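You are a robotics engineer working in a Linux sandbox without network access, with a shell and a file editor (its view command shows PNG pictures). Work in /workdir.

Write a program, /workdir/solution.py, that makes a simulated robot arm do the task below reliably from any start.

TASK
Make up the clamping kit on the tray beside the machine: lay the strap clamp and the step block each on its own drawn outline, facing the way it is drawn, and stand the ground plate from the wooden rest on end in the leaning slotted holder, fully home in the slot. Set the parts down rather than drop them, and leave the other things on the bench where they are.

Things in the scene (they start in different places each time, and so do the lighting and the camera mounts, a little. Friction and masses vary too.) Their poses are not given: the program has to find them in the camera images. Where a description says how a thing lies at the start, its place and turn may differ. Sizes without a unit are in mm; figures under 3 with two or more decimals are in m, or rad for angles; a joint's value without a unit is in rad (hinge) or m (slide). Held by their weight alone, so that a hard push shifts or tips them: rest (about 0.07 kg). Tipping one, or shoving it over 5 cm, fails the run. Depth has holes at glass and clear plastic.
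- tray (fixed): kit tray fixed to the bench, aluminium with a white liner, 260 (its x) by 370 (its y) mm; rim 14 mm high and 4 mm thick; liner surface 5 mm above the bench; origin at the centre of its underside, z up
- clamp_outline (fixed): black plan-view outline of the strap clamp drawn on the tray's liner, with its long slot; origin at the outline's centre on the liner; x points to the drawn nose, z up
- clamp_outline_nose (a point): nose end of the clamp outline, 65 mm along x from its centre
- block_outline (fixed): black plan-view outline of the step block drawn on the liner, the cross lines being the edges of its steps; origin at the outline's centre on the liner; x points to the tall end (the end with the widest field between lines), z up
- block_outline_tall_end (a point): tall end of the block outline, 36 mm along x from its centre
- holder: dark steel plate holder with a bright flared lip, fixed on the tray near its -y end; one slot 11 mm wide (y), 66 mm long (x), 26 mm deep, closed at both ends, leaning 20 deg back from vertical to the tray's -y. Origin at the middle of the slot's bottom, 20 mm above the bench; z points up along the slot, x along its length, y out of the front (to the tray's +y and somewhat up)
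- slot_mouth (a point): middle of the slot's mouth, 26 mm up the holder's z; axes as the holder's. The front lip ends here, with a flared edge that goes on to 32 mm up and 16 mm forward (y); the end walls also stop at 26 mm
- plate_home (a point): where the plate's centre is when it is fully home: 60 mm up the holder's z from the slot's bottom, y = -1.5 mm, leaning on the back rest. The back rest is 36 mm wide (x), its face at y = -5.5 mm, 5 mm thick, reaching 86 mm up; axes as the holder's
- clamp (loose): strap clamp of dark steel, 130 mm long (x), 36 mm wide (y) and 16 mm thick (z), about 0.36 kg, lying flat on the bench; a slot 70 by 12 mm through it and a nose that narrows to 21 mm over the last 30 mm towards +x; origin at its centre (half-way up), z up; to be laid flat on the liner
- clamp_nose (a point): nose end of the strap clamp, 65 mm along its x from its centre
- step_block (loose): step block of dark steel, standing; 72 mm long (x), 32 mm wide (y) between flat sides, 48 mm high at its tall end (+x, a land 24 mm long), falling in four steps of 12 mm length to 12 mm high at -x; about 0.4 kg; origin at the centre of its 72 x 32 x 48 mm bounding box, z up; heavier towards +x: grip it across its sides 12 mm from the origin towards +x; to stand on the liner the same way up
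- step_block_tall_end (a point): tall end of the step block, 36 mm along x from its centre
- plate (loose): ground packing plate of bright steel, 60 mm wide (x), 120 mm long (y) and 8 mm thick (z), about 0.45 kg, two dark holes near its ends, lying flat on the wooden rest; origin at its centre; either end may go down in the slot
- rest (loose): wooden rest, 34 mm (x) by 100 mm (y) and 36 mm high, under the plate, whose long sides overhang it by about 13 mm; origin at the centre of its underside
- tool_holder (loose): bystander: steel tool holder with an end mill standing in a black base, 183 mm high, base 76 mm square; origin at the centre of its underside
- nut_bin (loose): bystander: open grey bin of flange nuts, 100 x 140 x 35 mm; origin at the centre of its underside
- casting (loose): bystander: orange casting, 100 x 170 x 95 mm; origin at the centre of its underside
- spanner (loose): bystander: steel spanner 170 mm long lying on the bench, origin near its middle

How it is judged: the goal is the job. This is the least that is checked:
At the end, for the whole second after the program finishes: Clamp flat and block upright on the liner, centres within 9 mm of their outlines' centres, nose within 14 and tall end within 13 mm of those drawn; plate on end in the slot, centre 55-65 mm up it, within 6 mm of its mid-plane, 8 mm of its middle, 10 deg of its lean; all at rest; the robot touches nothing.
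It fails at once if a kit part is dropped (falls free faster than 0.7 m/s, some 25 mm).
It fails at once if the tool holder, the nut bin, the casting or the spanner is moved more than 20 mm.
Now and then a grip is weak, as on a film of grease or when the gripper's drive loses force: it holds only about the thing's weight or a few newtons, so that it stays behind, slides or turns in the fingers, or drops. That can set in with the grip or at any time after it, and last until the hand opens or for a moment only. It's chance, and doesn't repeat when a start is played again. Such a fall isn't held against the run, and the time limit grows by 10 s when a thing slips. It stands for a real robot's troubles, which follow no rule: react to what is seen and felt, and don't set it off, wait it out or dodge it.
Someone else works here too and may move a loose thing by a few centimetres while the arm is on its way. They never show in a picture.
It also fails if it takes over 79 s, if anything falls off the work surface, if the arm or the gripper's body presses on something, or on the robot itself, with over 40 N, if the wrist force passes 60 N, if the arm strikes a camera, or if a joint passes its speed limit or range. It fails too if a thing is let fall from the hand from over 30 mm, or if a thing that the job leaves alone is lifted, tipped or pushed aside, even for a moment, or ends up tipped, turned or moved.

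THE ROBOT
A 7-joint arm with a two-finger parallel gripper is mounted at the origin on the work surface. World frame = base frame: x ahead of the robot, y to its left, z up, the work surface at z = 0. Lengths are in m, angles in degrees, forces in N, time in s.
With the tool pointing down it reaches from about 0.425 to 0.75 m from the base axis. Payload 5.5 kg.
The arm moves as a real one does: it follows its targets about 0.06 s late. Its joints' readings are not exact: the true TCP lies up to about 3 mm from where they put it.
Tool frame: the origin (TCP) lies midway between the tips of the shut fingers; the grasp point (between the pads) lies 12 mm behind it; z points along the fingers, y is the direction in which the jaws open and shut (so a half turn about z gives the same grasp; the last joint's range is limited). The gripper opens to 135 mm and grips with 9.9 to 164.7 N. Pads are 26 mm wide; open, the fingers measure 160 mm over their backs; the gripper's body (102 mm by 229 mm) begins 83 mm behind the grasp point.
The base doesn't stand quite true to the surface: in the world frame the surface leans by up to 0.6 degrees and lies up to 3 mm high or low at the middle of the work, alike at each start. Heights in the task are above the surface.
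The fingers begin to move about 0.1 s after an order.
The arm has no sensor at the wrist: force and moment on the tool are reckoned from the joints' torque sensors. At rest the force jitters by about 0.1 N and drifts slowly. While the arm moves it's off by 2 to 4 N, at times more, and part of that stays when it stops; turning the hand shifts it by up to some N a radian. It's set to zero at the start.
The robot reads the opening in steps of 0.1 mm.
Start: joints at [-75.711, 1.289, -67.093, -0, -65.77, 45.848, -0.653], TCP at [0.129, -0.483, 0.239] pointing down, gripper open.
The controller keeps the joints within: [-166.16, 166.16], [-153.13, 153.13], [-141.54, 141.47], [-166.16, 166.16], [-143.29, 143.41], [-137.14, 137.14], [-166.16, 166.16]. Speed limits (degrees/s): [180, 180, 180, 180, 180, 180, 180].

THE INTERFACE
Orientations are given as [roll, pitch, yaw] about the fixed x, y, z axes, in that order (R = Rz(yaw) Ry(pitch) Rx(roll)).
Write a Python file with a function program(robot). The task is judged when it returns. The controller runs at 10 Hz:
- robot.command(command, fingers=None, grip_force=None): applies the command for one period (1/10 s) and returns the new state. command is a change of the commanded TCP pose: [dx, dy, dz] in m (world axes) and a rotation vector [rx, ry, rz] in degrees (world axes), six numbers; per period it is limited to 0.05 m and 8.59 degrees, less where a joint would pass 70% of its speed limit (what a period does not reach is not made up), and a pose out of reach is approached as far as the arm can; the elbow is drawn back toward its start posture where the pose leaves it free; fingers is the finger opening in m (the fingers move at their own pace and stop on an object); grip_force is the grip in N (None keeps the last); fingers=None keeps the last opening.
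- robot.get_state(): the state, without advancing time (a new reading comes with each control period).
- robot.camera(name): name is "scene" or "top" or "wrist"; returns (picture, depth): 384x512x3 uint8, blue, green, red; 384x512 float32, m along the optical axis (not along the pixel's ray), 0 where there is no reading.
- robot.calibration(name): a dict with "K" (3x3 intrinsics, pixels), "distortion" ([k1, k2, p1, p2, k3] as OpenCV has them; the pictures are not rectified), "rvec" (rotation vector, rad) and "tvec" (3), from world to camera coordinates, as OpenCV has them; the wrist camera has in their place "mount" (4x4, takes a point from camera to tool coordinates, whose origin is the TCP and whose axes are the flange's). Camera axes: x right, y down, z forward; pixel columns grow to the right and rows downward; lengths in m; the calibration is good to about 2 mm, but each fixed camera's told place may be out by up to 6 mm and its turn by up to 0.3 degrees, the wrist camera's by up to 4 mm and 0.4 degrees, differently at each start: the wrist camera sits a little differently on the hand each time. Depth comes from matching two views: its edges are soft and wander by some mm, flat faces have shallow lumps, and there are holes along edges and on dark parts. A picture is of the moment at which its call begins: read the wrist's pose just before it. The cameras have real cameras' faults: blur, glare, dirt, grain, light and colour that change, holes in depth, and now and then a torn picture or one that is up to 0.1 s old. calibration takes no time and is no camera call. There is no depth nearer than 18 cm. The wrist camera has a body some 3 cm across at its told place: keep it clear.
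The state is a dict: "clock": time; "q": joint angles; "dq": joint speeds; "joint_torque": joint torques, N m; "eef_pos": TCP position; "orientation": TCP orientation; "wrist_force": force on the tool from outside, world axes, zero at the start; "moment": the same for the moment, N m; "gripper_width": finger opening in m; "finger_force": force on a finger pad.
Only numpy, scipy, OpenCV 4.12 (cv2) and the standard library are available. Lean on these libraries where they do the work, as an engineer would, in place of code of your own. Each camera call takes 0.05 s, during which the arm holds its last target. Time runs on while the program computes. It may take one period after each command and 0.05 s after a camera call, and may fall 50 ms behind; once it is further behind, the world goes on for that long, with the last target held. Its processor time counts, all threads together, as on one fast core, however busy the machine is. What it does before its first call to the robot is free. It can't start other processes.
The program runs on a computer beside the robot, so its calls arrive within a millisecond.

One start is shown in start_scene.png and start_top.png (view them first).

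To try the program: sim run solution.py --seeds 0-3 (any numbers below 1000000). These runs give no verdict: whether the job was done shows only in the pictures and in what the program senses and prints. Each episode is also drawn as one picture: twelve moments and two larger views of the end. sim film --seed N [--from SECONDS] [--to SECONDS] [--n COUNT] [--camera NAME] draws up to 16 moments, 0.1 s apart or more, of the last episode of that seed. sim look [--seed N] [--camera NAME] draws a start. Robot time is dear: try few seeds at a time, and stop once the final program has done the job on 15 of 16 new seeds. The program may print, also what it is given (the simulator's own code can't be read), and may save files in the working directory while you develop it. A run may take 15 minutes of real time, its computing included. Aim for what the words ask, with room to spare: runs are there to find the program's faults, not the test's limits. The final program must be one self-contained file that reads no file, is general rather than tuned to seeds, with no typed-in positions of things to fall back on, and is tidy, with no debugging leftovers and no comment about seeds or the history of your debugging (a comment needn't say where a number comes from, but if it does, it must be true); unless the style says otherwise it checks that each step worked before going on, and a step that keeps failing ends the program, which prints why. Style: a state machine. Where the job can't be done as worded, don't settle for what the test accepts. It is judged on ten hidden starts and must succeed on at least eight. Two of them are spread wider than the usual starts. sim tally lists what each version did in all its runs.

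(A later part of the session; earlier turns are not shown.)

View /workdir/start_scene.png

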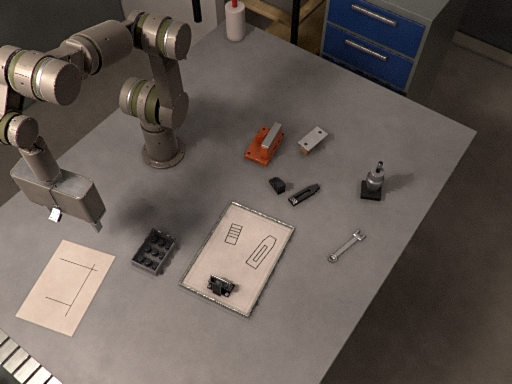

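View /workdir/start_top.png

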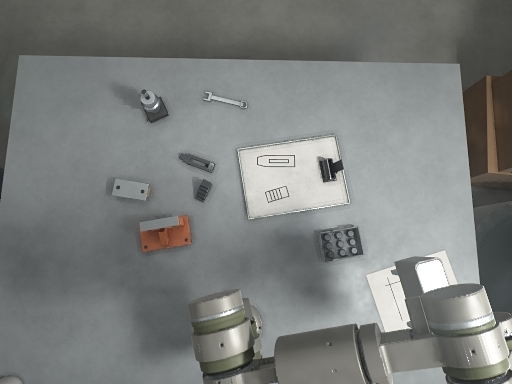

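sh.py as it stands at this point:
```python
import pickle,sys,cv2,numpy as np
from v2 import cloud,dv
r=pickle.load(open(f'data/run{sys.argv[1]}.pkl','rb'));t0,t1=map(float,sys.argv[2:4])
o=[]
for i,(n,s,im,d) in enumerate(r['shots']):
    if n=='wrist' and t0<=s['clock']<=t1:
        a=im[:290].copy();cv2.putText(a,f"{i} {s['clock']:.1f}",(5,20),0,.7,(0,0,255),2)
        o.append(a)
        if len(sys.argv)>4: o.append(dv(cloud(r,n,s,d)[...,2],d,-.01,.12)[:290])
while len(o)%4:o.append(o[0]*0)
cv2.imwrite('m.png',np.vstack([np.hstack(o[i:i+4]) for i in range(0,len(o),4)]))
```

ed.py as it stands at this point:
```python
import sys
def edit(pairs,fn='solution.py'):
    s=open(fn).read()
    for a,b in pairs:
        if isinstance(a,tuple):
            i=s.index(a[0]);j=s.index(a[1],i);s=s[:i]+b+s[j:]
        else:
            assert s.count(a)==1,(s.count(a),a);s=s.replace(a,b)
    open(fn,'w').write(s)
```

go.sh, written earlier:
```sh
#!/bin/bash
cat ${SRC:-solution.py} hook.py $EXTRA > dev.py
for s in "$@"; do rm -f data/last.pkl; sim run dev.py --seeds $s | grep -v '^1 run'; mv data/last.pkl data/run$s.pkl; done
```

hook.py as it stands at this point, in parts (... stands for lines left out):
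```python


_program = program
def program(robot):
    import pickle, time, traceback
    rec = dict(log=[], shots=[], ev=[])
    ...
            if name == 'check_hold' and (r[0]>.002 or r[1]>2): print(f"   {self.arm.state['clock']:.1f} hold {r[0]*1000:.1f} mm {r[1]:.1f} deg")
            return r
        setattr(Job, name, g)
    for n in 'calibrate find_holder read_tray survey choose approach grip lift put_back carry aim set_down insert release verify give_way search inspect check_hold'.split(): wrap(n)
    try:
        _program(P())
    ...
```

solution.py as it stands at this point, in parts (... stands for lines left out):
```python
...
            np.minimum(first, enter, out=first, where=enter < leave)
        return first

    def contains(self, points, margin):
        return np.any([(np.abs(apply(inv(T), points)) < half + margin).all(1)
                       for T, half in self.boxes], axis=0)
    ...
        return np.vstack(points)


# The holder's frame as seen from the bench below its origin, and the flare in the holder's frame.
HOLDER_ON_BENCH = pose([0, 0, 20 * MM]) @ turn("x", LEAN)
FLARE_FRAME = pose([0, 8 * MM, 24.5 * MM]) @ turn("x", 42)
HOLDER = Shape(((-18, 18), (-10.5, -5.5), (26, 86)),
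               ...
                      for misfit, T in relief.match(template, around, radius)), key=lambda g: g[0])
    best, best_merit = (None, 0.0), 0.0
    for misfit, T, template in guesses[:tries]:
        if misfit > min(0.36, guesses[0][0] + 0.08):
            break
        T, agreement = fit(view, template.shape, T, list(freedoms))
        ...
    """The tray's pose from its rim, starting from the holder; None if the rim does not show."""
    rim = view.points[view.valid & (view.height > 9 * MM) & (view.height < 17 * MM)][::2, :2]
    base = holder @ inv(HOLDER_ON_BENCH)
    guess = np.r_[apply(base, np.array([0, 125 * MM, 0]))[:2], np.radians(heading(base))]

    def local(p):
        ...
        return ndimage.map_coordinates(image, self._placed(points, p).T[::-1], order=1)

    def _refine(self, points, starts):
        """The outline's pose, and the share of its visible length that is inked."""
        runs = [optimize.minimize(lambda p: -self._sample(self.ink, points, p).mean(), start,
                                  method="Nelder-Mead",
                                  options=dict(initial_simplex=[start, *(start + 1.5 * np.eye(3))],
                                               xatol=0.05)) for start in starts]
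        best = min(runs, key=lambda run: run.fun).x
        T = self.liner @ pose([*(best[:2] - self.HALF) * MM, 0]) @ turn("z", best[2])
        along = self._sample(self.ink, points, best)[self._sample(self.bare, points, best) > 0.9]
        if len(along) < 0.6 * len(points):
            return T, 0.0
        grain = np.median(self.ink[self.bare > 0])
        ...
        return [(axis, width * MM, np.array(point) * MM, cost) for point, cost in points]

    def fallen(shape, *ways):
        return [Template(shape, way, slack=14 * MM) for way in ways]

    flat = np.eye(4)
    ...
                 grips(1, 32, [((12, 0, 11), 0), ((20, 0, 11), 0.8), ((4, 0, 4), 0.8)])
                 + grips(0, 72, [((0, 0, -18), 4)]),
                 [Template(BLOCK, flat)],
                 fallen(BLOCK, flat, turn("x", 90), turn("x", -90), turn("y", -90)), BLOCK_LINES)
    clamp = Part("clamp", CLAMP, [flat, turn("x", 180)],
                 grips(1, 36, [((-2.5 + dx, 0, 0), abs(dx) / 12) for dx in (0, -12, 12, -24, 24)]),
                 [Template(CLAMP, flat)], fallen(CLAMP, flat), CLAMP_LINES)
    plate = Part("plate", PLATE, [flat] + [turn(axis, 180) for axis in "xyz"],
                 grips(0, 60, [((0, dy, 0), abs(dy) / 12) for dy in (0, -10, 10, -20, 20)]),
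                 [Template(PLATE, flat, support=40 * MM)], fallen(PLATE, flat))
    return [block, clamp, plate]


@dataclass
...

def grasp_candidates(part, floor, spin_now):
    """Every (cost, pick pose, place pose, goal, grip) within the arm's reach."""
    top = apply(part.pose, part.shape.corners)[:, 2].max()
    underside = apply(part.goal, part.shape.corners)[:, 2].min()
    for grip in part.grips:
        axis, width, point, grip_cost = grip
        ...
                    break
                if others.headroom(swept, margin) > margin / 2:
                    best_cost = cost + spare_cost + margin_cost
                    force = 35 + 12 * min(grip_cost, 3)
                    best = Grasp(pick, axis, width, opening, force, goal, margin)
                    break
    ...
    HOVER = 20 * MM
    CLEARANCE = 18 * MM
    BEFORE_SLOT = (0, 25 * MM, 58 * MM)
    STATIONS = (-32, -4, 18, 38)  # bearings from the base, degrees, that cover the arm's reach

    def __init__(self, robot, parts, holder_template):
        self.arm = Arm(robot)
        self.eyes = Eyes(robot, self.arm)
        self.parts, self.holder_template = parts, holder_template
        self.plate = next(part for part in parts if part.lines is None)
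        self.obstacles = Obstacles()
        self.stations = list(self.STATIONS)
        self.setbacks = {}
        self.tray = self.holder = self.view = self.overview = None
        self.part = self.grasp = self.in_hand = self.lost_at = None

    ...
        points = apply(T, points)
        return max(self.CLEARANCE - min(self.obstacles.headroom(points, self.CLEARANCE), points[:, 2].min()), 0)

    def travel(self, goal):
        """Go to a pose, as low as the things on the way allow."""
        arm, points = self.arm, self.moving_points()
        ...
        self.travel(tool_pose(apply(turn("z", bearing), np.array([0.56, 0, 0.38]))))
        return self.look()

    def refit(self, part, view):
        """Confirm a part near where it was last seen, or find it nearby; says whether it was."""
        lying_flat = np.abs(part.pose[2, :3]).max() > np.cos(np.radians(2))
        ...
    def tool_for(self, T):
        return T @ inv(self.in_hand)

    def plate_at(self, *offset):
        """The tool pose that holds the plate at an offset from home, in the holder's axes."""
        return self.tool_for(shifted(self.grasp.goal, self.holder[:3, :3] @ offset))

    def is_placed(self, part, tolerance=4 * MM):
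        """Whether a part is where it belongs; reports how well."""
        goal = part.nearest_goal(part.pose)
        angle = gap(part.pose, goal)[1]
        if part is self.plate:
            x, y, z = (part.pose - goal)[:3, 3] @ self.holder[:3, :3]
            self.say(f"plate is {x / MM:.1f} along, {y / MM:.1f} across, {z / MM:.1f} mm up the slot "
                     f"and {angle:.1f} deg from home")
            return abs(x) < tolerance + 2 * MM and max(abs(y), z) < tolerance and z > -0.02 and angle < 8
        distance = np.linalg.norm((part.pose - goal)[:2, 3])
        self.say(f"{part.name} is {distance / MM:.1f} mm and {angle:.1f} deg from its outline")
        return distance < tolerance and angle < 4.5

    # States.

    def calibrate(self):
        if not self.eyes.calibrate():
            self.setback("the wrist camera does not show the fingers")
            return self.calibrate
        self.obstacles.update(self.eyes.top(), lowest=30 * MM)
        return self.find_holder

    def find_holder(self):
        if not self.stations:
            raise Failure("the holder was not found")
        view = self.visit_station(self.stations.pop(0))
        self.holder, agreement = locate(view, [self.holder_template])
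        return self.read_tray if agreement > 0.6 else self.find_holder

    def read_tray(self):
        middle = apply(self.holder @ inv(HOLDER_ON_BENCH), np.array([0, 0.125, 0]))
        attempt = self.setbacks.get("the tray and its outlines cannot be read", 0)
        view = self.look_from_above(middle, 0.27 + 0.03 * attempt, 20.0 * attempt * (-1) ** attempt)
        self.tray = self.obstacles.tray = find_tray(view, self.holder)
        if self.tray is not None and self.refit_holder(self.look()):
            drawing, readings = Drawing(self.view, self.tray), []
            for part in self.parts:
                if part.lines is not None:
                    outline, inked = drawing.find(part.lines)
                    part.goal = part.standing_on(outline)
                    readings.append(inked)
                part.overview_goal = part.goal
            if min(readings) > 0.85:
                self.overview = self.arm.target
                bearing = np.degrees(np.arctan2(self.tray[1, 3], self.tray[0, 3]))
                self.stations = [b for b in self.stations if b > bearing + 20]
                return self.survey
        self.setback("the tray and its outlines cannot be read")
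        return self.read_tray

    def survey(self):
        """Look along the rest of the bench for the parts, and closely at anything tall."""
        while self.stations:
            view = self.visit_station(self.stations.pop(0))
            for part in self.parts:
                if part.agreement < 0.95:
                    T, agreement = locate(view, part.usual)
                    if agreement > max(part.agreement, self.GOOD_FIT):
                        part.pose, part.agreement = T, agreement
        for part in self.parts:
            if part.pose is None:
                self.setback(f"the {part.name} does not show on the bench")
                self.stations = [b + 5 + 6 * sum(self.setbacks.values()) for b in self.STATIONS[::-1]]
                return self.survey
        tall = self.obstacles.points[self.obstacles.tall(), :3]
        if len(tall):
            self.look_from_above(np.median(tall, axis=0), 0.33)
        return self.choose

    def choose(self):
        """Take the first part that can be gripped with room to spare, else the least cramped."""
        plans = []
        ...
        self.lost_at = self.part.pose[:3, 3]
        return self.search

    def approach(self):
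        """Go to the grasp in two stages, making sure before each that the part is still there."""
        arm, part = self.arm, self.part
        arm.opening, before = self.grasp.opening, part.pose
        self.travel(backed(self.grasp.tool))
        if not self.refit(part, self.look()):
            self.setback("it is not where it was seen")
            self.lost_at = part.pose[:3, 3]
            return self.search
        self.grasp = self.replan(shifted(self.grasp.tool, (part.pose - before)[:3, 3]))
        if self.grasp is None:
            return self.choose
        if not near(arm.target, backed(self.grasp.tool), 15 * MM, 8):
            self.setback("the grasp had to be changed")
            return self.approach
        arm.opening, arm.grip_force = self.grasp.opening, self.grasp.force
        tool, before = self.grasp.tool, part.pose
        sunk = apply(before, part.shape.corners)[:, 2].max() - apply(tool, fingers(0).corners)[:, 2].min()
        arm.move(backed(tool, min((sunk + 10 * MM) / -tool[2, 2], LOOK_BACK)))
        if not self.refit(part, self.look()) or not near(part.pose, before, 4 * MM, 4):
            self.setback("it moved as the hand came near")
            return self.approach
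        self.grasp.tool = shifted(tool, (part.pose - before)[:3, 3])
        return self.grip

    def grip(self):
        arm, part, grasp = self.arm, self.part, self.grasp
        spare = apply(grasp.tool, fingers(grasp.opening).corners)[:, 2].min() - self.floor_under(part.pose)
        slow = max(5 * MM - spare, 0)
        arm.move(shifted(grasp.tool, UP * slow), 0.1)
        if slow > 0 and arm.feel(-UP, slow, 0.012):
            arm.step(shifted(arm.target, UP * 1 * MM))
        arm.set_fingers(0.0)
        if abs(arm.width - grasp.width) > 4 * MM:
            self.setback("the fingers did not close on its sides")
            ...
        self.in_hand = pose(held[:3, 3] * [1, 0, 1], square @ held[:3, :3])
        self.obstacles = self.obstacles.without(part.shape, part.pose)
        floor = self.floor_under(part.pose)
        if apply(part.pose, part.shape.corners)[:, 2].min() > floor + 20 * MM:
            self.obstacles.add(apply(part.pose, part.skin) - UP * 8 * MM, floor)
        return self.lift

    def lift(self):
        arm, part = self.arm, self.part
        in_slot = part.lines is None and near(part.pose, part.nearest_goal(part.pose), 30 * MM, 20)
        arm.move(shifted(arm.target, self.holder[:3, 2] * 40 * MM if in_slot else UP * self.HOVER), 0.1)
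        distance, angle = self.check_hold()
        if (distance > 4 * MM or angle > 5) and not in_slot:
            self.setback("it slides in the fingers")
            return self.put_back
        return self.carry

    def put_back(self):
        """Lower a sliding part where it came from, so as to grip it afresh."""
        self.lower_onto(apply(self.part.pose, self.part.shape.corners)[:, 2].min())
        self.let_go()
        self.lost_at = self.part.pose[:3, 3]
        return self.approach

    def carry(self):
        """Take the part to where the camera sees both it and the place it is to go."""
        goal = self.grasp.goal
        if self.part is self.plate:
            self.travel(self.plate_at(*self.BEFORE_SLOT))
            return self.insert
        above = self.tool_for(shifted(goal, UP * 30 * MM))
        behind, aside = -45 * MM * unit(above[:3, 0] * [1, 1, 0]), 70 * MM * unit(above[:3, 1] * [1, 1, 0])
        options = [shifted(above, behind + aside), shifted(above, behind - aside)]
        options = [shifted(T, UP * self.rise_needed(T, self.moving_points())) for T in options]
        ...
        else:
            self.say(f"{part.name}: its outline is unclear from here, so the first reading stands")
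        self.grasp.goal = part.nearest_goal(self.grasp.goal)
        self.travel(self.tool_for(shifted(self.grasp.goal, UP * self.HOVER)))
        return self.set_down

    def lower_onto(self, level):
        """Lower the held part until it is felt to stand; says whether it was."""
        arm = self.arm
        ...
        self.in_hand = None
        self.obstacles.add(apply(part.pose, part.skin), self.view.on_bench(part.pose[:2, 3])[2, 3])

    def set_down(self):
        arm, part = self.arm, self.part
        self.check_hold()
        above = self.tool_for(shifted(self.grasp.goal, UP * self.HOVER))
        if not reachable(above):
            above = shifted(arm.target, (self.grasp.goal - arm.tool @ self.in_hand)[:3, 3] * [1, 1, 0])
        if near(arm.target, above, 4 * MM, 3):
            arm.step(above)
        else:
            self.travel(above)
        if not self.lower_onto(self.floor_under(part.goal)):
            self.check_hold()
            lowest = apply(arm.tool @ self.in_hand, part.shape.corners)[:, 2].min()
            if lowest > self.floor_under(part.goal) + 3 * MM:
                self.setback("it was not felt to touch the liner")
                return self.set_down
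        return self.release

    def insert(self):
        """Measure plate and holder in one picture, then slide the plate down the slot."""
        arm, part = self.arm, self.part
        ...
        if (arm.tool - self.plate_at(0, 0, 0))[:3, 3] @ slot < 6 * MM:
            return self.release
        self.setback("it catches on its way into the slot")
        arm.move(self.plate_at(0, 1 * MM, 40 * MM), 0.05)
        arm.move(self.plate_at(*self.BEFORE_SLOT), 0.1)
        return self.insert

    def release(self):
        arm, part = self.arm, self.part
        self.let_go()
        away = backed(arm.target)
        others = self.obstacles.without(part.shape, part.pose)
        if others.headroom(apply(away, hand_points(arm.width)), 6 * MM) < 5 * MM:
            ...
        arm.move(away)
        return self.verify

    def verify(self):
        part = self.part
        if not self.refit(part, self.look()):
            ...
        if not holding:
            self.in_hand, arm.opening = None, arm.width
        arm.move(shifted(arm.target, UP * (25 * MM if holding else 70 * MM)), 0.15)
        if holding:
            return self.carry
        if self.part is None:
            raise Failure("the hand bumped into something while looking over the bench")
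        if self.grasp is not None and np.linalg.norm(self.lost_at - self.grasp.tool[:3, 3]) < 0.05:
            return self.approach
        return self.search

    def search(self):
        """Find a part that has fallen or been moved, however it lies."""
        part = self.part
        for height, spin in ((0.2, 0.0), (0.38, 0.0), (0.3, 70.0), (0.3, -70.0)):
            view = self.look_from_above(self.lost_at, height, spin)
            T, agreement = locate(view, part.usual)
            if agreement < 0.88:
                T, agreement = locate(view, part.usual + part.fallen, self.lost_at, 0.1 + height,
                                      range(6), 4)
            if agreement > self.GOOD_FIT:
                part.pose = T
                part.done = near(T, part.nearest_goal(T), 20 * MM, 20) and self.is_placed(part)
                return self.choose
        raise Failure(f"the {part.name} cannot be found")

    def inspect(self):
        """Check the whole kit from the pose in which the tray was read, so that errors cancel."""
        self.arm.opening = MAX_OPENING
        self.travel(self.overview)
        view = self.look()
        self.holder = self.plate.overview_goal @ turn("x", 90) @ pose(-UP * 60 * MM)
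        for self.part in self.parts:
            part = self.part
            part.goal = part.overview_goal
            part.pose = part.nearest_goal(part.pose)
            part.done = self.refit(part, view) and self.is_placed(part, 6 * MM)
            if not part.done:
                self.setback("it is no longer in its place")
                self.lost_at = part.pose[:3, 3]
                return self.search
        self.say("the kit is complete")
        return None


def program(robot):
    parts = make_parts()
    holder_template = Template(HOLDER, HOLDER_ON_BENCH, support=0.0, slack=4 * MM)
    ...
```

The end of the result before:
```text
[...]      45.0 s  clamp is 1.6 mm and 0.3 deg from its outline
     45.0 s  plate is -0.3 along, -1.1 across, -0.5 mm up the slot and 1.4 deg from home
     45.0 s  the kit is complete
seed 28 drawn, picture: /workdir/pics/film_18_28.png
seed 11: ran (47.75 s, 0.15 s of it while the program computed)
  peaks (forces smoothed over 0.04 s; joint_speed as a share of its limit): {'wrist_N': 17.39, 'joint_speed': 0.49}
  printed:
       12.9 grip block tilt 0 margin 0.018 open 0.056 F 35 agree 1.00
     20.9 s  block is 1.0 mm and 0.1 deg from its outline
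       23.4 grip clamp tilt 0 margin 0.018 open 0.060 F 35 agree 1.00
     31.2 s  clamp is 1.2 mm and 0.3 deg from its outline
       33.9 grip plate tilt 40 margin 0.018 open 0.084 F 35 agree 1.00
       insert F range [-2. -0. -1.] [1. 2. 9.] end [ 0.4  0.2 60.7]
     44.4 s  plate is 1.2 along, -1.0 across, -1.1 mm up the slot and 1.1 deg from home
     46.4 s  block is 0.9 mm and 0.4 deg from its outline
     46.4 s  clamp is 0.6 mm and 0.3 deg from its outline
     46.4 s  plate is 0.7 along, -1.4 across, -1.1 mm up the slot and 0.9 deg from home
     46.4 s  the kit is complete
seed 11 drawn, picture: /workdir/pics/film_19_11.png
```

```bash
cd /workdir; ./go.sh 100 101 102 103 104 105 106 107 | grep -v "deg from its outline\|deg from home\|drawn"
```

```text
seed 100: ran (46.0 s, 0.3 s of it while the program computed)
  peaks (forces smoothed over 0.04 s; joint_speed as a share of its limit): {'wrist_N': 14.85, 'joint_speed': 0.51}
  printed:
       10.5 grip block tilt 0 margin 0.018 open 0.056 F 35 agree 1.00
       21.4 grip clamp tilt 10 margin 0.006 open 0.060 F 35 agree 1.00
       32.2 grip plate tilt 30 margin 0.012 open 0.084 F 35 agree 1.00
       insert F range [-2.  0. -3.] [0. 3. 7.] end [ 0.3  0.5 60.8]
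     44.6 s  the kit is complete
seed 101: ran (46.9 s, 0.2 s of it while the program computed)
  peaks (forces smoothed over 0.04 s; joint_speed as a share of its limit): {'wrist_N': 11.92, 'joint_speed': 0.49}
  printed:
       10.7 grip block tilt 0 margin 0.018 open 0.056 F 35 agree 0.99
       21.8 grip clamp tilt 10 margin 0.006 open 0.060 F 47 agree 1.00
       33.3 grip plate tilt 40 margin 0.018 open 0.084 F 35 agree 1.00
       38.6 hold 5.6 mm 1.0 deg
       insert F range [-3. -2. -4.] [0. 1. 7.] end [ 0.6  0.1 60.8]
     45.5 s  the kit is complete
seed 102: ran (60.58 s, 1.63 s of it while the program computed)
  peaks (forces smoothed over 0.04 s; joint_speed as a share of its limit): {'wrist_N': 17.95, 'joint_speed': 0.44}; upsets: ['clamp was moved 26 mm at 7.8 s']
  printed:
       9.6 grip block tilt 0 margin 0.012 open 0.056 F 35 agree 1.00
       22.1 grip plate tilt 30 margin 0.018 open 0.084 F 35 agree 0.99
       insert F range [-1. -2. -2.] [ 2.  1. 15.] end [-0.   0.4 61.8]
     32.9 s  plate: it is not well placed
       35.4 grip plate tilt 0 margin 0.012 open 0.084 F 35 agree 1.00
       38.0 hold 3.9 mm 0.1 deg
       38.8 hold 4.9 mm 0.1 deg
       insert F range [-4. -0. -1.] [ 1.  3. 21.] end [ 0.4  0.1 61.1]
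     44.1 s  clamp: no grasp is clear and within reach
       49.7 grip clamp tilt 20 margin 0.006 open 0.060 F 35 agree 0.99
     59.2 s  the kit is complete
seed 103: ran (46.58 s, 0.28 s of it while the program computed)
  peaks (forces smoothed over 0.04 s; joint_speed as a share of its limit): {'wrist_N': 15.13, 'joint_speed': 0.57}; upsets: ['clamp was moved 18 mm at 7.7 s']
  printed:
       10.0 grip block tilt 0 margin 0.018 open 0.056 F 35 agree 1.00
     19.4 s  clamp: the grasp had to be changed
       20.9 grip clamp tilt 0 margin 0.018 open 0.060 F 47 agree 1.00
       22.8 hold 1.9 mm 2.6 deg
       32.4 grip plate tilt 20 margin 0.018 open 0.084 F 35 agree 1.00
       34.3 hold 2.5 mm 0.0 deg
       insert F range [-0. -1. -1.] [ 1.  1. 10.] end [-0.1  0.5 61.2]
     45.2 s  the kit is complete
seed 104: ran (44.39 s, 0.14 s of it while the program computed)
  peaks (forces smoothed over 0.04 s; joint_speed as a share of its limit): {'wrist_N': 7.88, 'joint_speed': 0.53}
  printed:
       9.9 grip block tilt 0 margin 0.018 open 0.056 F 35 agree 1.00
       20.2 grip clamp tilt 0 margin 0.018 open 0.060 F 47 agree 1.00
       30.5 grip plate tilt 20 margin 0.018 open 0.084 F 35 agree 1.00
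       insert F range [-0. -2. -1.] [ 2.  1. 12.] end [ 0.   0.7 60.8]
     43.0 s  the kit is complete
seed 105: ran (47.73 s, 0.23 s of it while the program computed)
  peaks (forces smoothed over 0.04 s; joint_speed as a share of its limit): {'wrist_N': 13.33, 'joint_speed': 0.49}; upsets: ['clamp was moved 29 mm at 9.7 s']
  printed:
       11.1 grip block tilt 0 margin 0.018 open 0.056 F 35 agree 1.00
     21.1 s  clamp: the grasp had to be changed
       22.6 grip clamp tilt 0 margin 0.018 open 0.060 F 35 agree 1.00
       33.7 grip plate tilt 30 margin 0.018 open 0.084 F 35 agree 1.00
       insert F range [ 0. -1. -1.] [ 2.  2. 13.] end [ 0.1  0.9 60.8]
     46.3 s  the kit is complete
seed 106: ran (52.45 s, 0.5 s of it while the program computed)
  peaks (forces smoothed over 0.04 s; joint_speed as a share of its limit): {'wrist_N': 14.74, 'joint_speed': 0.51}
  printed:
       10.4 grip block tilt 0 margin 0.018 open 0.056 F 35 agree 1.00
       12.4 hold 19.0 mm 0.4 deg
     12.4 s  block: it slides in the fingers
       14.9 grip block tilt 0 margin 0.018 open 0.056 F 35 agree 1.00
     25.1 s  clamp: the grasp had to be changed
       26.6 grip clamp tilt 0 margin 0.018 open 0.060 F 47 agree 1.00
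       38.5 grip plate tilt 30 margin 0.012 open 0.084 F 35 agree 1.00
       insert F range [-2. -2.  0.] [ 2.  1. 12.] end [ 0.3  0.2 60.2]
     51.0 s  the kit is complete
seed 107: ran (50.68 s, 0.23 s of it while the program computed)
  peaks (forces smoothed over 0.04 s; joint_speed as a share of its limit): {'wrist_N': 14.28, 'joint_speed': 0.63}
  printed:
       12.5 grip block tilt 0 margin 0.018 open 0.056 F 35 agree 1.00
     23.2 s  clamp: the grasp had to be changed
       25.5 grip clamp tilt 0 margin 0.012 open 0.060 F 47 agree 1.00
       36.6 grip plate tilt 20 margin 0.018 open 0.084 F 35 agree 1.00
       insert F range [-2. -1. -2.] [ 2.  1. 12.] end [ 0.2  0.5 61.5]
     49.3 s  the kit is complete
```

```bash
cd /workdir; python3 sh.py 102 0 60; python3 - <<'E'
import pickle
r=pickle.load(open('/workdir/data/run102.pkl','rb'));print([(round(e[0],1),e[1],e[2]) for e in r['ev']])
E
ls pics | tail -12
```

View /workdir/m.png

```text
[(0.0, 'calibrate', None), (0.0, 'find_holder', None), (1.7, 'read_tray', None), (3.0, 'survey', None), (7.2, 'choose', None), (7.2, 'approach', 'block'), (9.6, 'grip', 'block'), (10.7, 'lift', 'block'), (11.3, 'check_hold', 'block'), (11.5, 'carry', 'block'), (13.2, 'aim', 'block'), (13.2, 'check_hold', 'block'), (14.3, 'set_down', 'block'), (14.3, 'check_hold', 'block'), (16.0, 'release', 'block'), (17.0, 'verify', 'block'), (17.2, 'choose', 'block'), (17.2, 'approach', 'plate'), (22.1, 'grip', 'plate'), (23.2, 'lift', 'plate'), (23.8, 'check_hold', 'plate'), (24.2, 'carry', 'plate'), (27.4, 'insert', 'plate'), (27.4, 'check_hold', 'plate'), (31.7, 'release', 'plate'), (32.7, 'verify', 'plate'), (32.9, 'choose', 'plate'), (32.9, 'approach', 'plate'), (35.4, 'grip', 'plate'), (37.0, 'lift', 'plate'), (37.9, 'check_hold', 'plate'), (38.0, 'carry', 'plate'), (38.6, 'insert', 'plate'), (38.6, 'check_hold', 'plate'), (42.9, 'release', 'plate'), (43.9, 'verify', 'plate'), (44.1, 'choose', 'plate'), (44.1, 'search', 'clamp'),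 (46.9, 'choose', 'clamp'), (46.9, 'approach', 'clamp'), (49.7, 'grip', 'clamp'), (51.0, 'lift', 'clamp'), (51.6, 'check_hold', 'clamp'), (51.8, 'carry', 'clamp'), (53.3, 'aim', 'clamp'), (53.3, 'check_hold', 'clamp'), (54.3, 'set_down', 'clamp'), (54.3, 'check_hold', 'clamp'), (55.9, 'release', 'clamp'), (56.9, 'verify', 'clamp'), (57.1, 'choose', 'clamp'), (57.1, 'inspect', 'clamp')]
look_26.png
look_27.png
look_28.png
look_29.png
look_3.png
look_30.png
look_4.png
look_5.png
look_6.png
look_7.png
look_8.png
look_9.png
```

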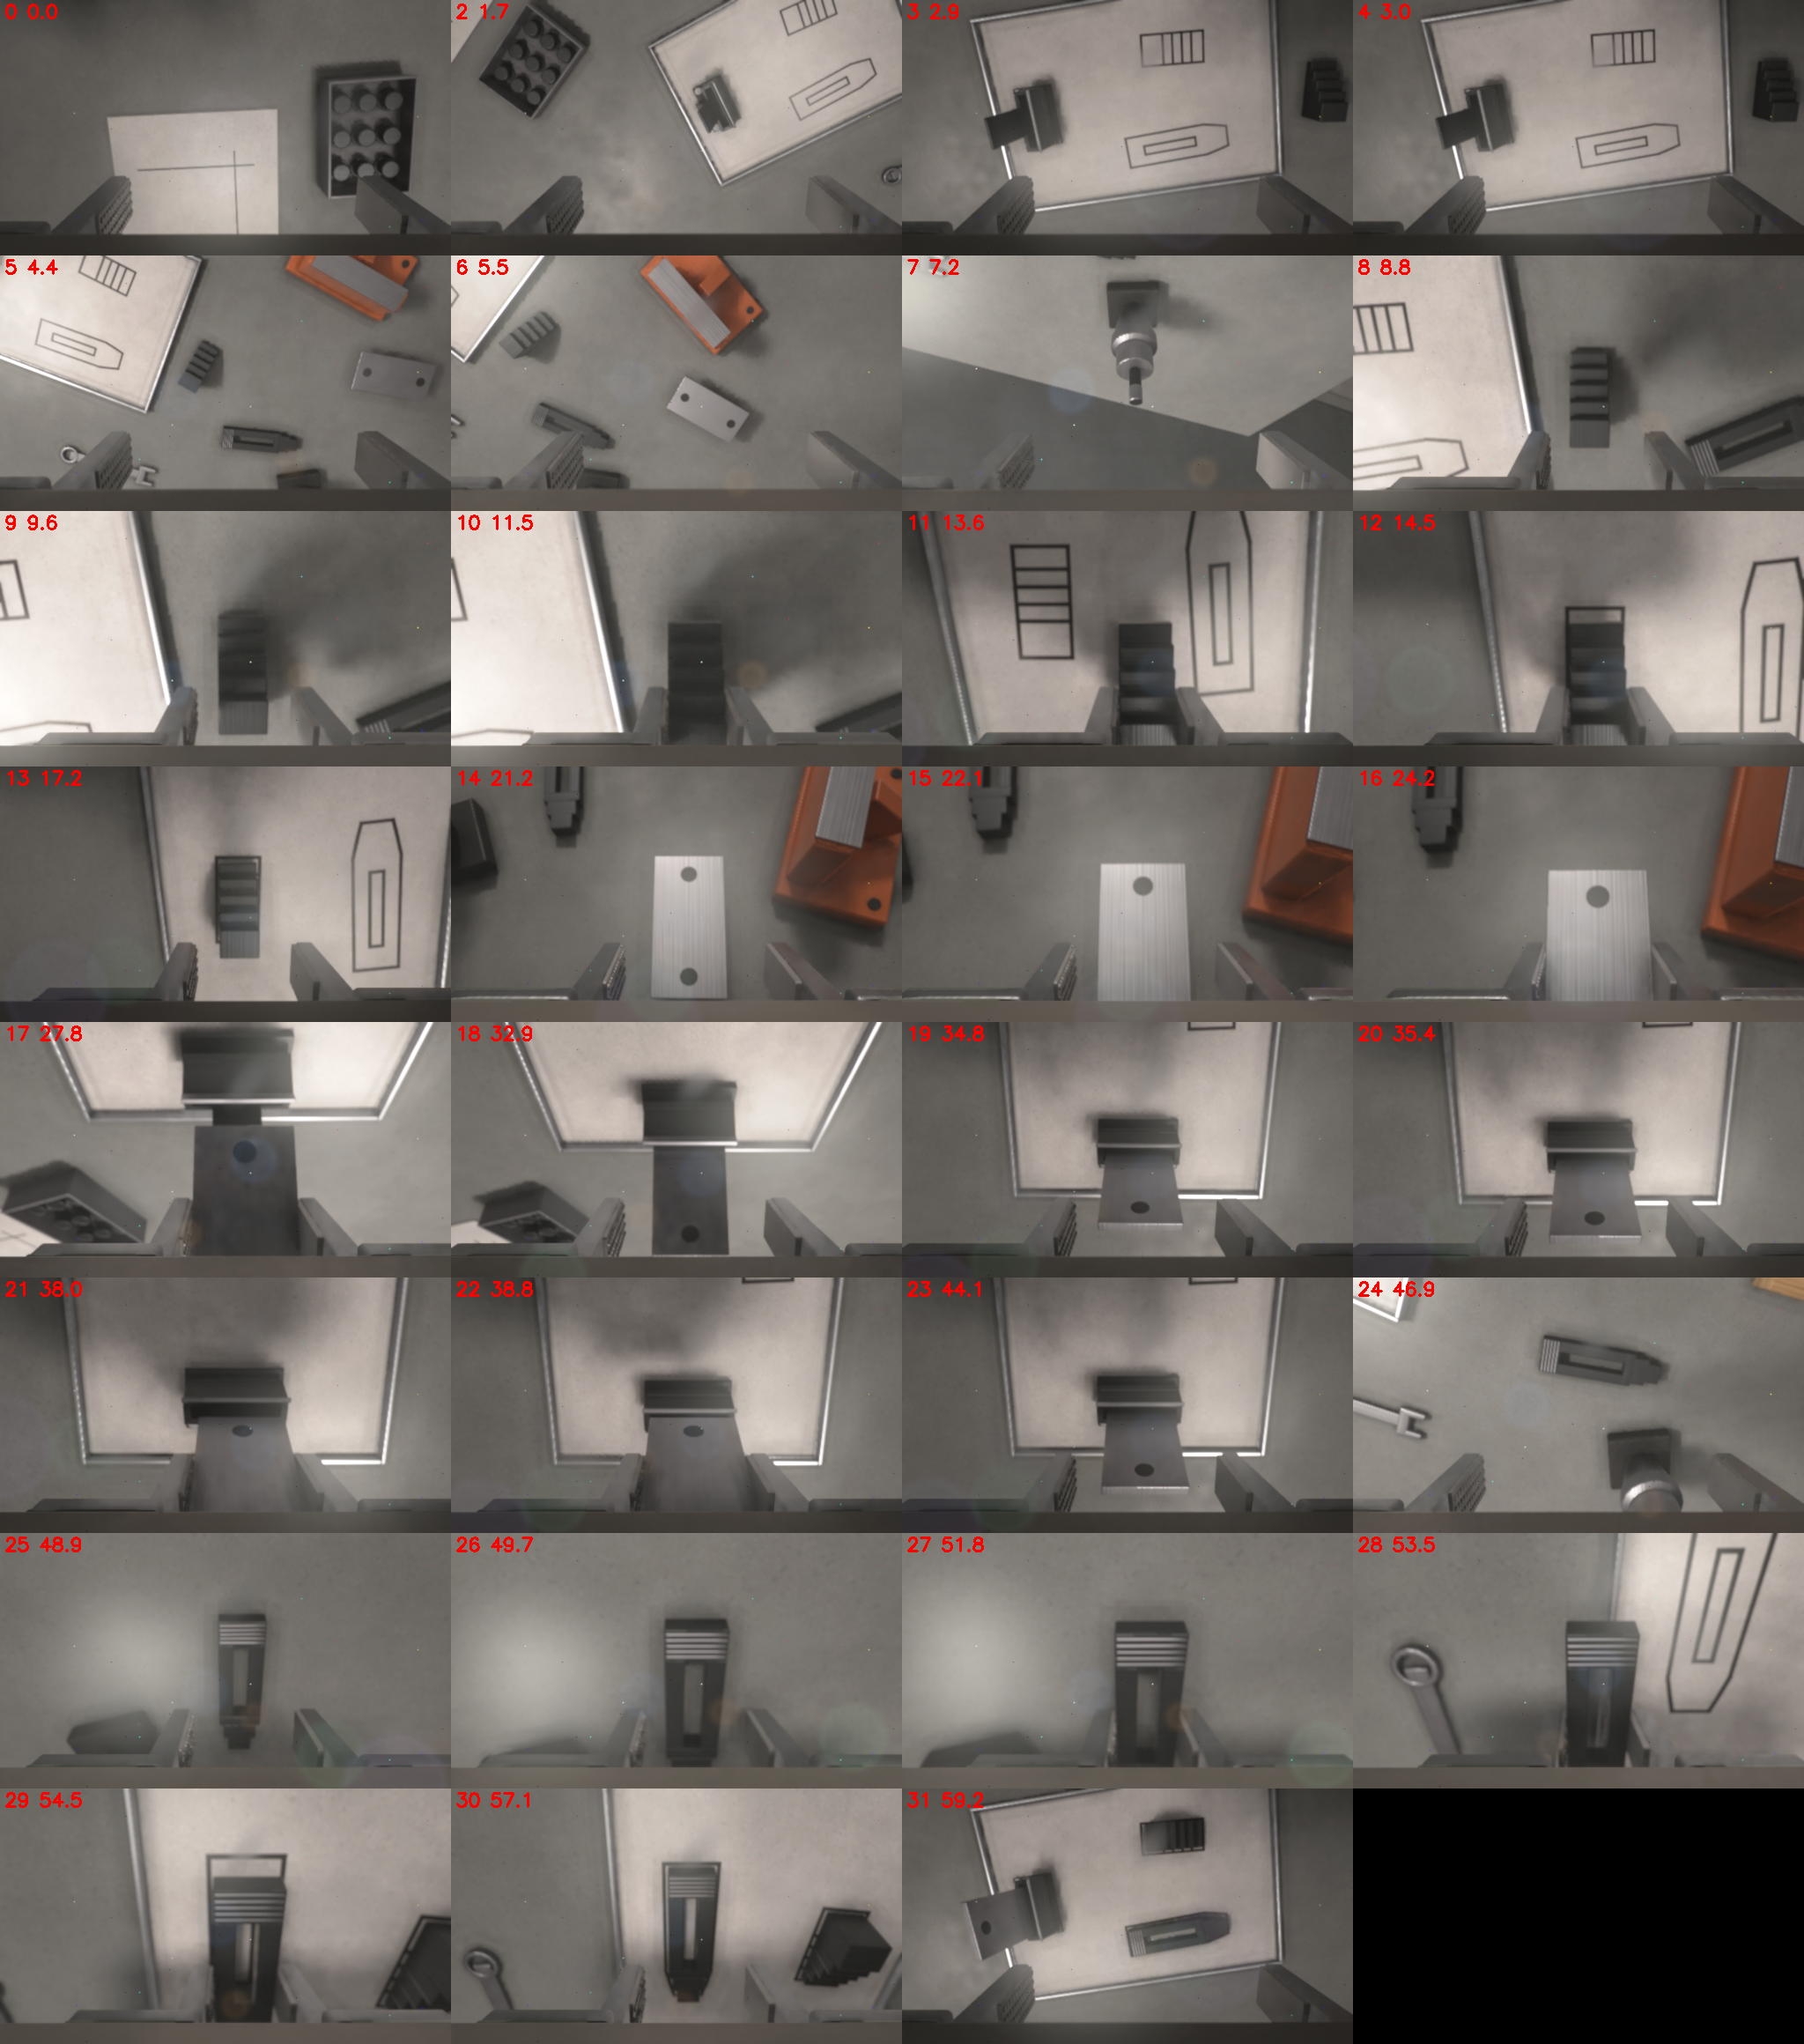

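```bash
cd /workdir; python3 - <<'E'
from ed import edit
edit([
# outline direction must be decisive
("""        best = min(runs, key=lambda run: run.fun).x
""","""        runs.sort(key=lambda run: run.fun)
        best = runs[0].x
        doubtful = len(runs) > 1 and runs[1].fun < 0.97 * runs[0].fun
"""),
("        if len(along) < 0.6 * len(points):","        if doubtful or len(along) < 0.6 * len(points):"),
('''"""The outline's pose, and the share of its visible length that is inked."""''','''"""The outline's pose, and the share of its visible length that is inked (0 if in doubt)."""'''),
# fallen templates
("""fallen(BLOCK, flat, turn("x", 90), turn("x", -90), turn("y", -90)), BLOCK_LINES)""",
 """fallen(BLOCK, flat, turn("x", 90), turn("x", -90), turn("y", 90), turn("y", 12),
                        turn("y", -12), turn("x", 18), turn("x", -18)), BLOCK_LINES)"""),
("[Template(CLAMP, flat)], fallen(CLAMP, flat), CLAMP_LINES)","""[Template(CLAMP, flat)],
                 fallen(CLAMP, flat, *[turn("y", pitch) for pitch in (-22, -10, 10, 22)],
                        turn("x", 22), turn("x", -22)), CLAMP_LINES)"""),
("[Template(PLATE, flat, support=40 * MM)], fallen(PLATE, flat))","""[Template(PLATE, flat, support=40 * MM)],
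                 fallen(PLATE, flat, *[turn("x", pitch) for pitch in (8, 17, 27, 38, 50, 62)],
                        turn("y", 14), turn("y", 28)))"""),
("Template(shape, way, slack=14 * MM)","Template(shape, way, slack=6 * MM)"),
("force = 35 + 12 * min(grip_cost, 3)","force = 28 + 14 * min(grip_cost, 3)"),
(("    STATIONS =","    def __init__(self, robot, parts"),'''    LATE = 62.0  # from this time on, small errors are not worth another pick
    BEARINGS = (-32, -4, 18, 38)  # directions from the base that cover the arm's reach
    RADII = (0.56, 0.47, 0.63)  # one sweep along the bearings for each, as long as needed

'''),
("        self.stations = list(self.STATIONS)\n","        self.stations, self.radii = [], list(self.RADII)\n"),
(("    def travel(","    def refit("),'''    def travel(self, goal, opening=None):
        """Go to a pose, as low as the things on the way allow."""
        arm = self.arm
        if opening is not None:
            rise = self.rise_needed(arm.target, hand_points(opening))
            if opening > arm.width + 3 * MM and rise > 10 * MM:
                arm.move(shifted(arm.target, UP * rise))
            arm.opening = opening
        points = self.moving_points()
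        distance, angle = gap(arm.target, goal)
        path = between(arm.target, goal, int(max(distance / 0.02, angle / 6)) + 3)
        heights = np.array([T[2, 3] for T in path])
        safe = upper_hull(heights + [self.rise_needed(T, points) for T in path])
        path = [shifted(T, UP * rise) for T, rise in zip(path, safe - heights)]
        arm.follow([arm.target, *path, goal], 0.42 if self.in_hand is None else 0.24)

    def look_from_above(self, spot, height, spin=0.0):
        """Look at a spot with open fingers, leaning outwards if it is too far to stand over."""
        outward = unit(np.r_[spot[:2], 0])
        wanted = np.hypot(*spot[:2]) + 0.055 - 0.1 * height
        reach = np.clip(wanted, 0.42, 0.76 - 0.4 * height)
        lean = np.arctan2(max(wanted - reach, 0), height - min(spot[2], height / 3))
        self.travel(tool_pose(outward * reach + UP * height, spin, lean * np.cross(outward, UP)), MAX_OPENING)
        return self.look()

    def next_station(self, sought):
        """Look from the next place of the sweep over the bench."""
        if not self.stations:
            if not self.radii:
                raise Failure(f"the {sought} does not show anywhere on the bench")
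            radius = self.radii.pop(0)
            self.stations = [apply(turn("z", bearing), np.array([radius, 0, 0.38 - max(radius - 0.6, 0)]))
                             for bearing in self.BEARINGS]
            if self.arm.target[1, 3] > 0:
                self.stations.reverse()
        self.travel(tool_pose(self.stations.pop(0)), MAX_OPENING)
        return self.look()

'''),
(("    def is_placed(","    # States."),'''    def is_placed(self, part, tolerance=4 * MM):
        """Whether a part is where it belongs; reports how well if it is anywhere near."""
        goal = part.nearest_goal(part.pose)
        if not near(part.pose, goal, 30 * MM, 30):
            return False
        angle = gap(part.pose, goal)[1]
        if self.arm.state["clock"] > self.LATE:
            tolerance = max(tolerance, 6 * MM)
        if part is self.plate:
            x, y, z = (part.pose - goal)[:3, 3] @ self.holder[:3, :3]
            self.say(f"plate is {x / MM:.1f} along, {y / MM:.1f} across, {z / MM:.1f} mm up the slot "
                     f"and {angle:.1f} deg from home")
            return max(abs(x) - 2 * MM, abs(y), z) < tolerance and angle < 8
        distance = np.linalg.norm((part.pose - goal)[:2, 3])
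        self.say(f"{part.name} is {distance / MM:.1f} mm and {angle:.1f} deg from its outline")
        return distance < tolerance and angle < 4.5

'''),
(("    def find_holder(","    def choose("),'''    def find_holder(self):
        self.holder, agreement = locate(self.next_station("holder"), [self.holder_template])
        return self.read_tray if agreement > 0.8 else self.find_holder

    def read_tray(self):
        """Measure tray, holder and outlines in one picture; each further try is from another angle."""
        trouble = "the tray and its outlines cannot be read"
        tries = self.setbacks.get(trouble, 0)
        middle = (self.holder @ inv(HOLDER_ON_BENCH) @ inv(HOLDER_ON_TRAY))[:3, 3]
        view = self.look_from_above(middle, 0.27 + 0.025 * tries, (0, -20, 20, -35, 35)[tries])
        self.tray = self.obstacles.tray = find_tray(view, self.holder)
        if self.tray is not None and self.refit_holder(self.look()):
            drawing, readings = Drawing(self.view, self.tray), []
            for part in self.parts:
                if part.lines is not None:
                    outline, inked = drawing.find(part.lines)
                    part.goal = part.standing_on(outline)
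                    readings.append(inked)
                part.overview_goal = part.goal
            if min(readings) > 0.85 - 0.05 * tries:
                self.overview, self.overview_holder = self.arm.target, self.holder
                self.stations = [spot for spot in self.stations
                                 if angle_between(unit(spot[:2]), unit(self.tray[:2, 3])) > 20]
                return self.survey
        self.setback(trouble)
        return self.read_tray

    def survey(self):
        """Look along the rest of the bench for the parts, and closely at anything tall."""
        missing = [part.name for part in self.parts if part.pose is None]
        first_sweep = len(self.radii) == len(self.RADII) - 1
        if missing or (self.stations and first_sweep):
            view = self.next_station(" and the ".join(missing))
            for part in self.parts:
                if part.agreement < 0.95:
                    T, agreement = locate(view, part.usual)
                    if agreement > max(part.agreement, self.GOOD_FIT):
                        part.pose, part.agreement = T, agreement
            return self.survey
        tall = self.obstacles.points[self.obstacles.tall(), :3]
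        if len(tall):
            self.look_from_above(np.median(tall, axis=0), 0.33)
        return self.choose

'''),
("self.tray = self.holder = self.view = self.overview = None","self.tray = self.holder = self.view = self.overview = self.overview_holder = None"),
("""# The holder's frame as seen from the bench below its origin, and the flare in the holder's frame.
""","""# The spot under the holder's origin, the holder's frame as seen from there, and its flare's frame.
HOLDER_ON_TRAY = pose([0, -125 * MM, 0])
"""),
("guess = np.r_[apply(base, np.array([0, 125 * MM, 0]))[:2], np.radians(heading(base))]","guess = np.r_[(base @ inv(HOLDER_ON_TRAY))[:2, 3], np.radians(heading(base))]"),
(("    def approach(","    def grip("),'''    def approach(self):
        """Look at the part from a little way off, until the grasp needs no further change."""
        arm, part = self.arm, self.part
        for _ in range(self.PATIENCE):
            before = part.pose
            self.travel(backed(self.grasp.tool), self.grasp.opening)
            if not self.refit(part, self.look()):
                self.setback("it is not where it was seen")
                self.lost_at = part.pose[:3, 3]
                return self.search
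            part.done = self.is_placed(part)
            self.grasp = self.replan(shifted(self.grasp.tool, (part.pose - before)[:3, 3]))
            if part.done or self.grasp is None:
                return self.choose
            if near(arm.target, backed(self.grasp.tool), 15 * MM, 8):
                return self.close_in
        self.setback("the grasp keeps changing")
        return self.approach

    def close_in(self):
        """Stop with the fingertips just over the part, and make sure that it is still there."""
        arm, part = self.arm, self.part
        arm.opening, arm.grip_force = self.grasp.opening, self.grasp.force
        tool, before = self.grasp.tool, part.pose
        sunk = lowest(before, part.shape, -1) - lowest(tool, fingers(0))
        arm.move(backed(tool, min((sunk + 10 * MM) / -tool[2, 2], LOOK_BACK)))
        if not self.refit(part, self.look()) or not near(part.pose, before, 4 * MM, 4):
            self.setback("it moved as the hand came near")
            return self.approach
        self.grasp.tool = shifted(tool, (part.pose - before)[:3, 3])
        return self.grip

'''.replace("lowest(before, part.shape, -1)","part.shape.top(before)").replace("lowest(tool, fingers(0))","fingers(0).bottom(tool)")),
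("""    def contains(self, points, margin):""","""    def bottom(self, T):
        return apply(T, self.corners)[:, 2].min()

    def top(self, T):
        return apply(T, self.corners)[:, 2].max()

    def contains(self, points, margin):"""),
("top = apply(part.pose, part.shape.corners)[:, 2].max()","top = part.shape.top(part.pose)"),
("underside = apply(part.goal, part.shape.corners)[:, 2].min()","underside = part.shape.bottom(part.goal)"),
("apply(grasp.tool, fingers(grasp.opening).corners)[:, 2].min()","fingers(grasp.opening).bottom(grasp.tool)"),
("if apply(part.pose, part.shape.corners)[:, 2].min() > floor + 20 * MM:\n","if part.shape.bottom(part.pose) > floor + 25 * MM:\n            # It lies on the rest, which it hides.\n"),
(("    def lift(","    def carry("),'''    def lift(self):
        """Raise the part a little, and see whether it came along."""
        arm, part = self.arm, self.part
        in_slot = part is self.plate and near(part.pose, part.nearest_goal(part.pose), 30 * MM, 20)
        arm.move(shifted(arm.target, self.holder[:3, 2] * 40 * MM if in_slot else UP * self.HOVER), 0.1)
        distance, angle = self.check_hold()
        if (distance > 4 * MM or angle > 5) and not in_slot:
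            self.setback("it slides in the fingers")
            return self.put_back
        return self.carry

    def put_back(self):
        """Lower a sliding part where it came from, so as to grip it afresh."""
        self.lower_onto(self.part.pose)
        self.let_go()
        return self.approach

'''),
("        above = self.tool_for(shifted(goal, UP * 30 * MM))\n","        above = self.over_goal(30 * MM)\n"),
("        self.travel(self.tool_for(shifted(self.grasp.goal, UP * self.HOVER)))\n","        self.travel(self.over_goal(self.HOVER))\n"),
(("    def lower_onto(","    def insert("),'''    def set_down(self):
        arm, part = self.arm, self.part
        self.check_hold()
        above = self.over_goal(self.HOVER)
        if near(arm.target, above, 4 * MM, 3):
            arm.step(above)
        else:
            self.travel(above)
        if not self.lower_onto(self.grasp.goal):
            self.check_hold()
            if part.shape.bottom(arm.tool @ self.in_hand) > self.floor_under(part.goal) + 3 * MM:
                self.setback("it was not felt to touch the liner")
                return self.set_down
        return self.release

'''),
("""    def plate_at(""",'''    def over_goal(self, height):
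        """The tool pose that holds the part over its outline, level if the hand can lean that far."""
        goal = self.grasp.goal
        T = self.tool_for(goal)
        if not reachable(T) or self.obstacles.headroom(apply(T, HAND_BODY_POINTS), 3 * MM) < 0:
            T = goal @ inv(self.part.pose) @ self.grasp.tool
            T = shifted(T, (goal - T @ self.in_hand)[:3, 3])
        sag = self.part.shape.bottom(goal) - self.part.shape.bottom(T @ self.in_hand)
        return shifted(T, UP * (height + sag))

    def lower_onto(self, resting):
        """Lower the held part towards a resting pose until it is felt to stand; says whether it was."""
        arm, shape = self.arm, self.part.shape
        held = arm.target @ self.in_hand
        free = min(shape.bottom(held), fingers(arm.width).bottom(arm.target)) - shape.bottom(resting)
        quick = max(free - 4 * MM, 0)
        if quick > 0:
            arm.move(shifted(arm.target, -UP * quick), 0.04)
        return arm.feel(-UP, max(held[2, 3] - resting[2, 3] - quick, 0) + 4 * MM, 0.012)

    def let_go(self):
        arm, part = self.arm, self.part
        part.pose = arm.tool @ self.in_hand
        arm.set_fingers(self.grasp.opening)
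        self.in_hand = None
        self.obstacles.add(apply(part.pose, part.skin), self.view.on_bench(part.pose[:2, 3])[2, 3])

    def plate_at('''),
("        arm.move(self.plate_at(0, 1 * MM, 40 * MM), 0.05)\n","        arm.move(self.plate_at(0, 2 * MM, 55 * MM), 0.06)\n"),
(("        away = backed(arm.target)","    def verify("),'''        # Draw back to where the camera has the whole part in view.
        away = backed(shifted(arm.target, self.holder[:3, 2] * 40 * MM * (part is self.plate)))
        others = self.obstacles.without(part.shape, part.pose)
        if others.headroom(apply(away, hand_points(arm.width)), 6 * MM) < 5 * MM:
            away = shifted(arm.target, UP * LOOK_BACK)
        arm.move(away)
        return self.verify

'''),
("        if holding:\n            return self.carry\n","        if holding:\n            self.check_hold()\n            return self.carry\n"),
(("    def search(","def program"),'''    def search(self):
        """Find a part that has fallen or been moved, however it lies."""
        part = self.part
        spin_now = np.clip(tilt_and_spin(self.arm.target)[1], -90, 90)
        for height, spin in ((0.2, spin_now), (0.36, 0.0), (0.28, 70.0), (0.28, -70.0)):
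            view = self.look_from_above(self.lost_at, height, spin)
            scenery = [(HOLDER, self.holder)]
            T, agreement = fit(view, part.shape, part.goal, list(range(6)), scenery=scenery)
            if agreement < 0.9:
                T, agreement = max((T, agreement), locate(view, part.usual + part.fallen, self.lost_at,
                                                          0.1 + height, range(6), 5), key=lambda r: r[1])
            if agreement > self.GOOD_FIT + 0.1 * (spin == spin_now):
                part.pose, part.agreement = T, agreement
                part.done = self.is_placed(part)
                return self.choose
        raise Failure(f"the {part.name} cannot be found")

    def inspect(self):
        """Check the whole kit from the pose in which the tray was read, so that errors cancel."""
        if self.arm.state["clock"] < self.LATE + 10:
            self.travel(self.overview, MAX_OPENING)
            view, self.holder = self.look(), self.overview_holder
            for part in self.parts:
                self.part, part.goal = part, part.overview_goal
                part.pose = part.nearest_goal(part.pose)
                looked_closer = f"{part.name}: it seems out of place" in self.setbacks
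                if not (looked_closer or self.refit(part, view) and self.is_placed(part, 6 * MM)):
                    self.setback("it seems out of place")
                    part.done, self.lost_at = False, part.pose[:3, 3]
                    return self.search
        self.say("the kit is complete")
        return None


'''),
("        if misfit > min(0.36, guesses[0][0] + 0.08):","        if misfit > min(0.36, guesses[0][0] + 0.04 * tries):"),
])
E
sed -i 's/approach grip/approach close_in grip/' hook.py
cat > inject.py <<'E'


_program2 = program
def program(robot):
    import json
    cfg = json.load(open('/workdir/inject.json'))
    todo = {k: v for k, v in cfg.items()}
    S = dict(n=None, job=None)
    _carry = Job.carry
    def carry(self):
        if self.part.name in todo: S['n'] = todo.pop(self.part.name); S['job'] = self
        return _carry(self)
    Job.carry = carry
    class P:
        def __getattr__(s, n): return getattr(robot, n)
        def command(s, c, fingers=None, grip_force=None):
            if S['n'] is not None:
                S['n'] -= 1
                if S['n'] < 0: fingers = S['job'].grasp.width + 0.004
                if S['n'] == -1: print('   INJECT', robot.get_state()['clock'], robot.get_state()['eef_pos'].round(3))
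                if S['n'] <= -3: S['n'] = None
            return robot.command(c, fingers=fingers, grip_force=grip_force)
    _program2(P())
E
echo '{"block":9,"plate":25}' > inject.json; EXTRA=inject.py ./go.sh 104
```

```text
seed 104: ran (40.73 s, 0.28 s of it while the program computed)
  peaks (forces smoothed over 0.04 s; joint_speed as a share of its limit): {'wrist_N': 5.42, 'joint_speed': 0.37}
  printed:
       9.9 grip block tilt 0 margin 0.018 open 0.056 F 28 agree 1.00
       INJECT 12.775 [0.541 0.07  0.065]
     13.3 s  block: the part slipped out of the fingers
       17.2 grip block tilt 20 margin 0.012 open 0.056 F 28 agree 1.00
     18.5 s  block: the fingers did not close on its sides
       22.5 grip block tilt 20 margin 0.018 open 0.056 F 28 agree 1.00
     23.8 s  block: the fingers did not close on its sides
       27.7 grip block tilt 20 margin 0.018 open 0.056 F 28 agree 1.00
     29.1 s  block: the fingers did not close on its sides
       32.9 grip block tilt 20 margin 0.018 open 0.056 F 28 agree 1.00
     34.2 s  block: the fingers did not close on its sides
       38.0 grip block tilt 20 margin 0.018 open 0.056 F 28 agree 1.00
     39.4 s  block: the fingers did not close on its sides
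    Giving up: block: the fingers did not close on its sides, 5 times
seed 104 drawn, picture: /workdir/pics/film_28_104.png
```

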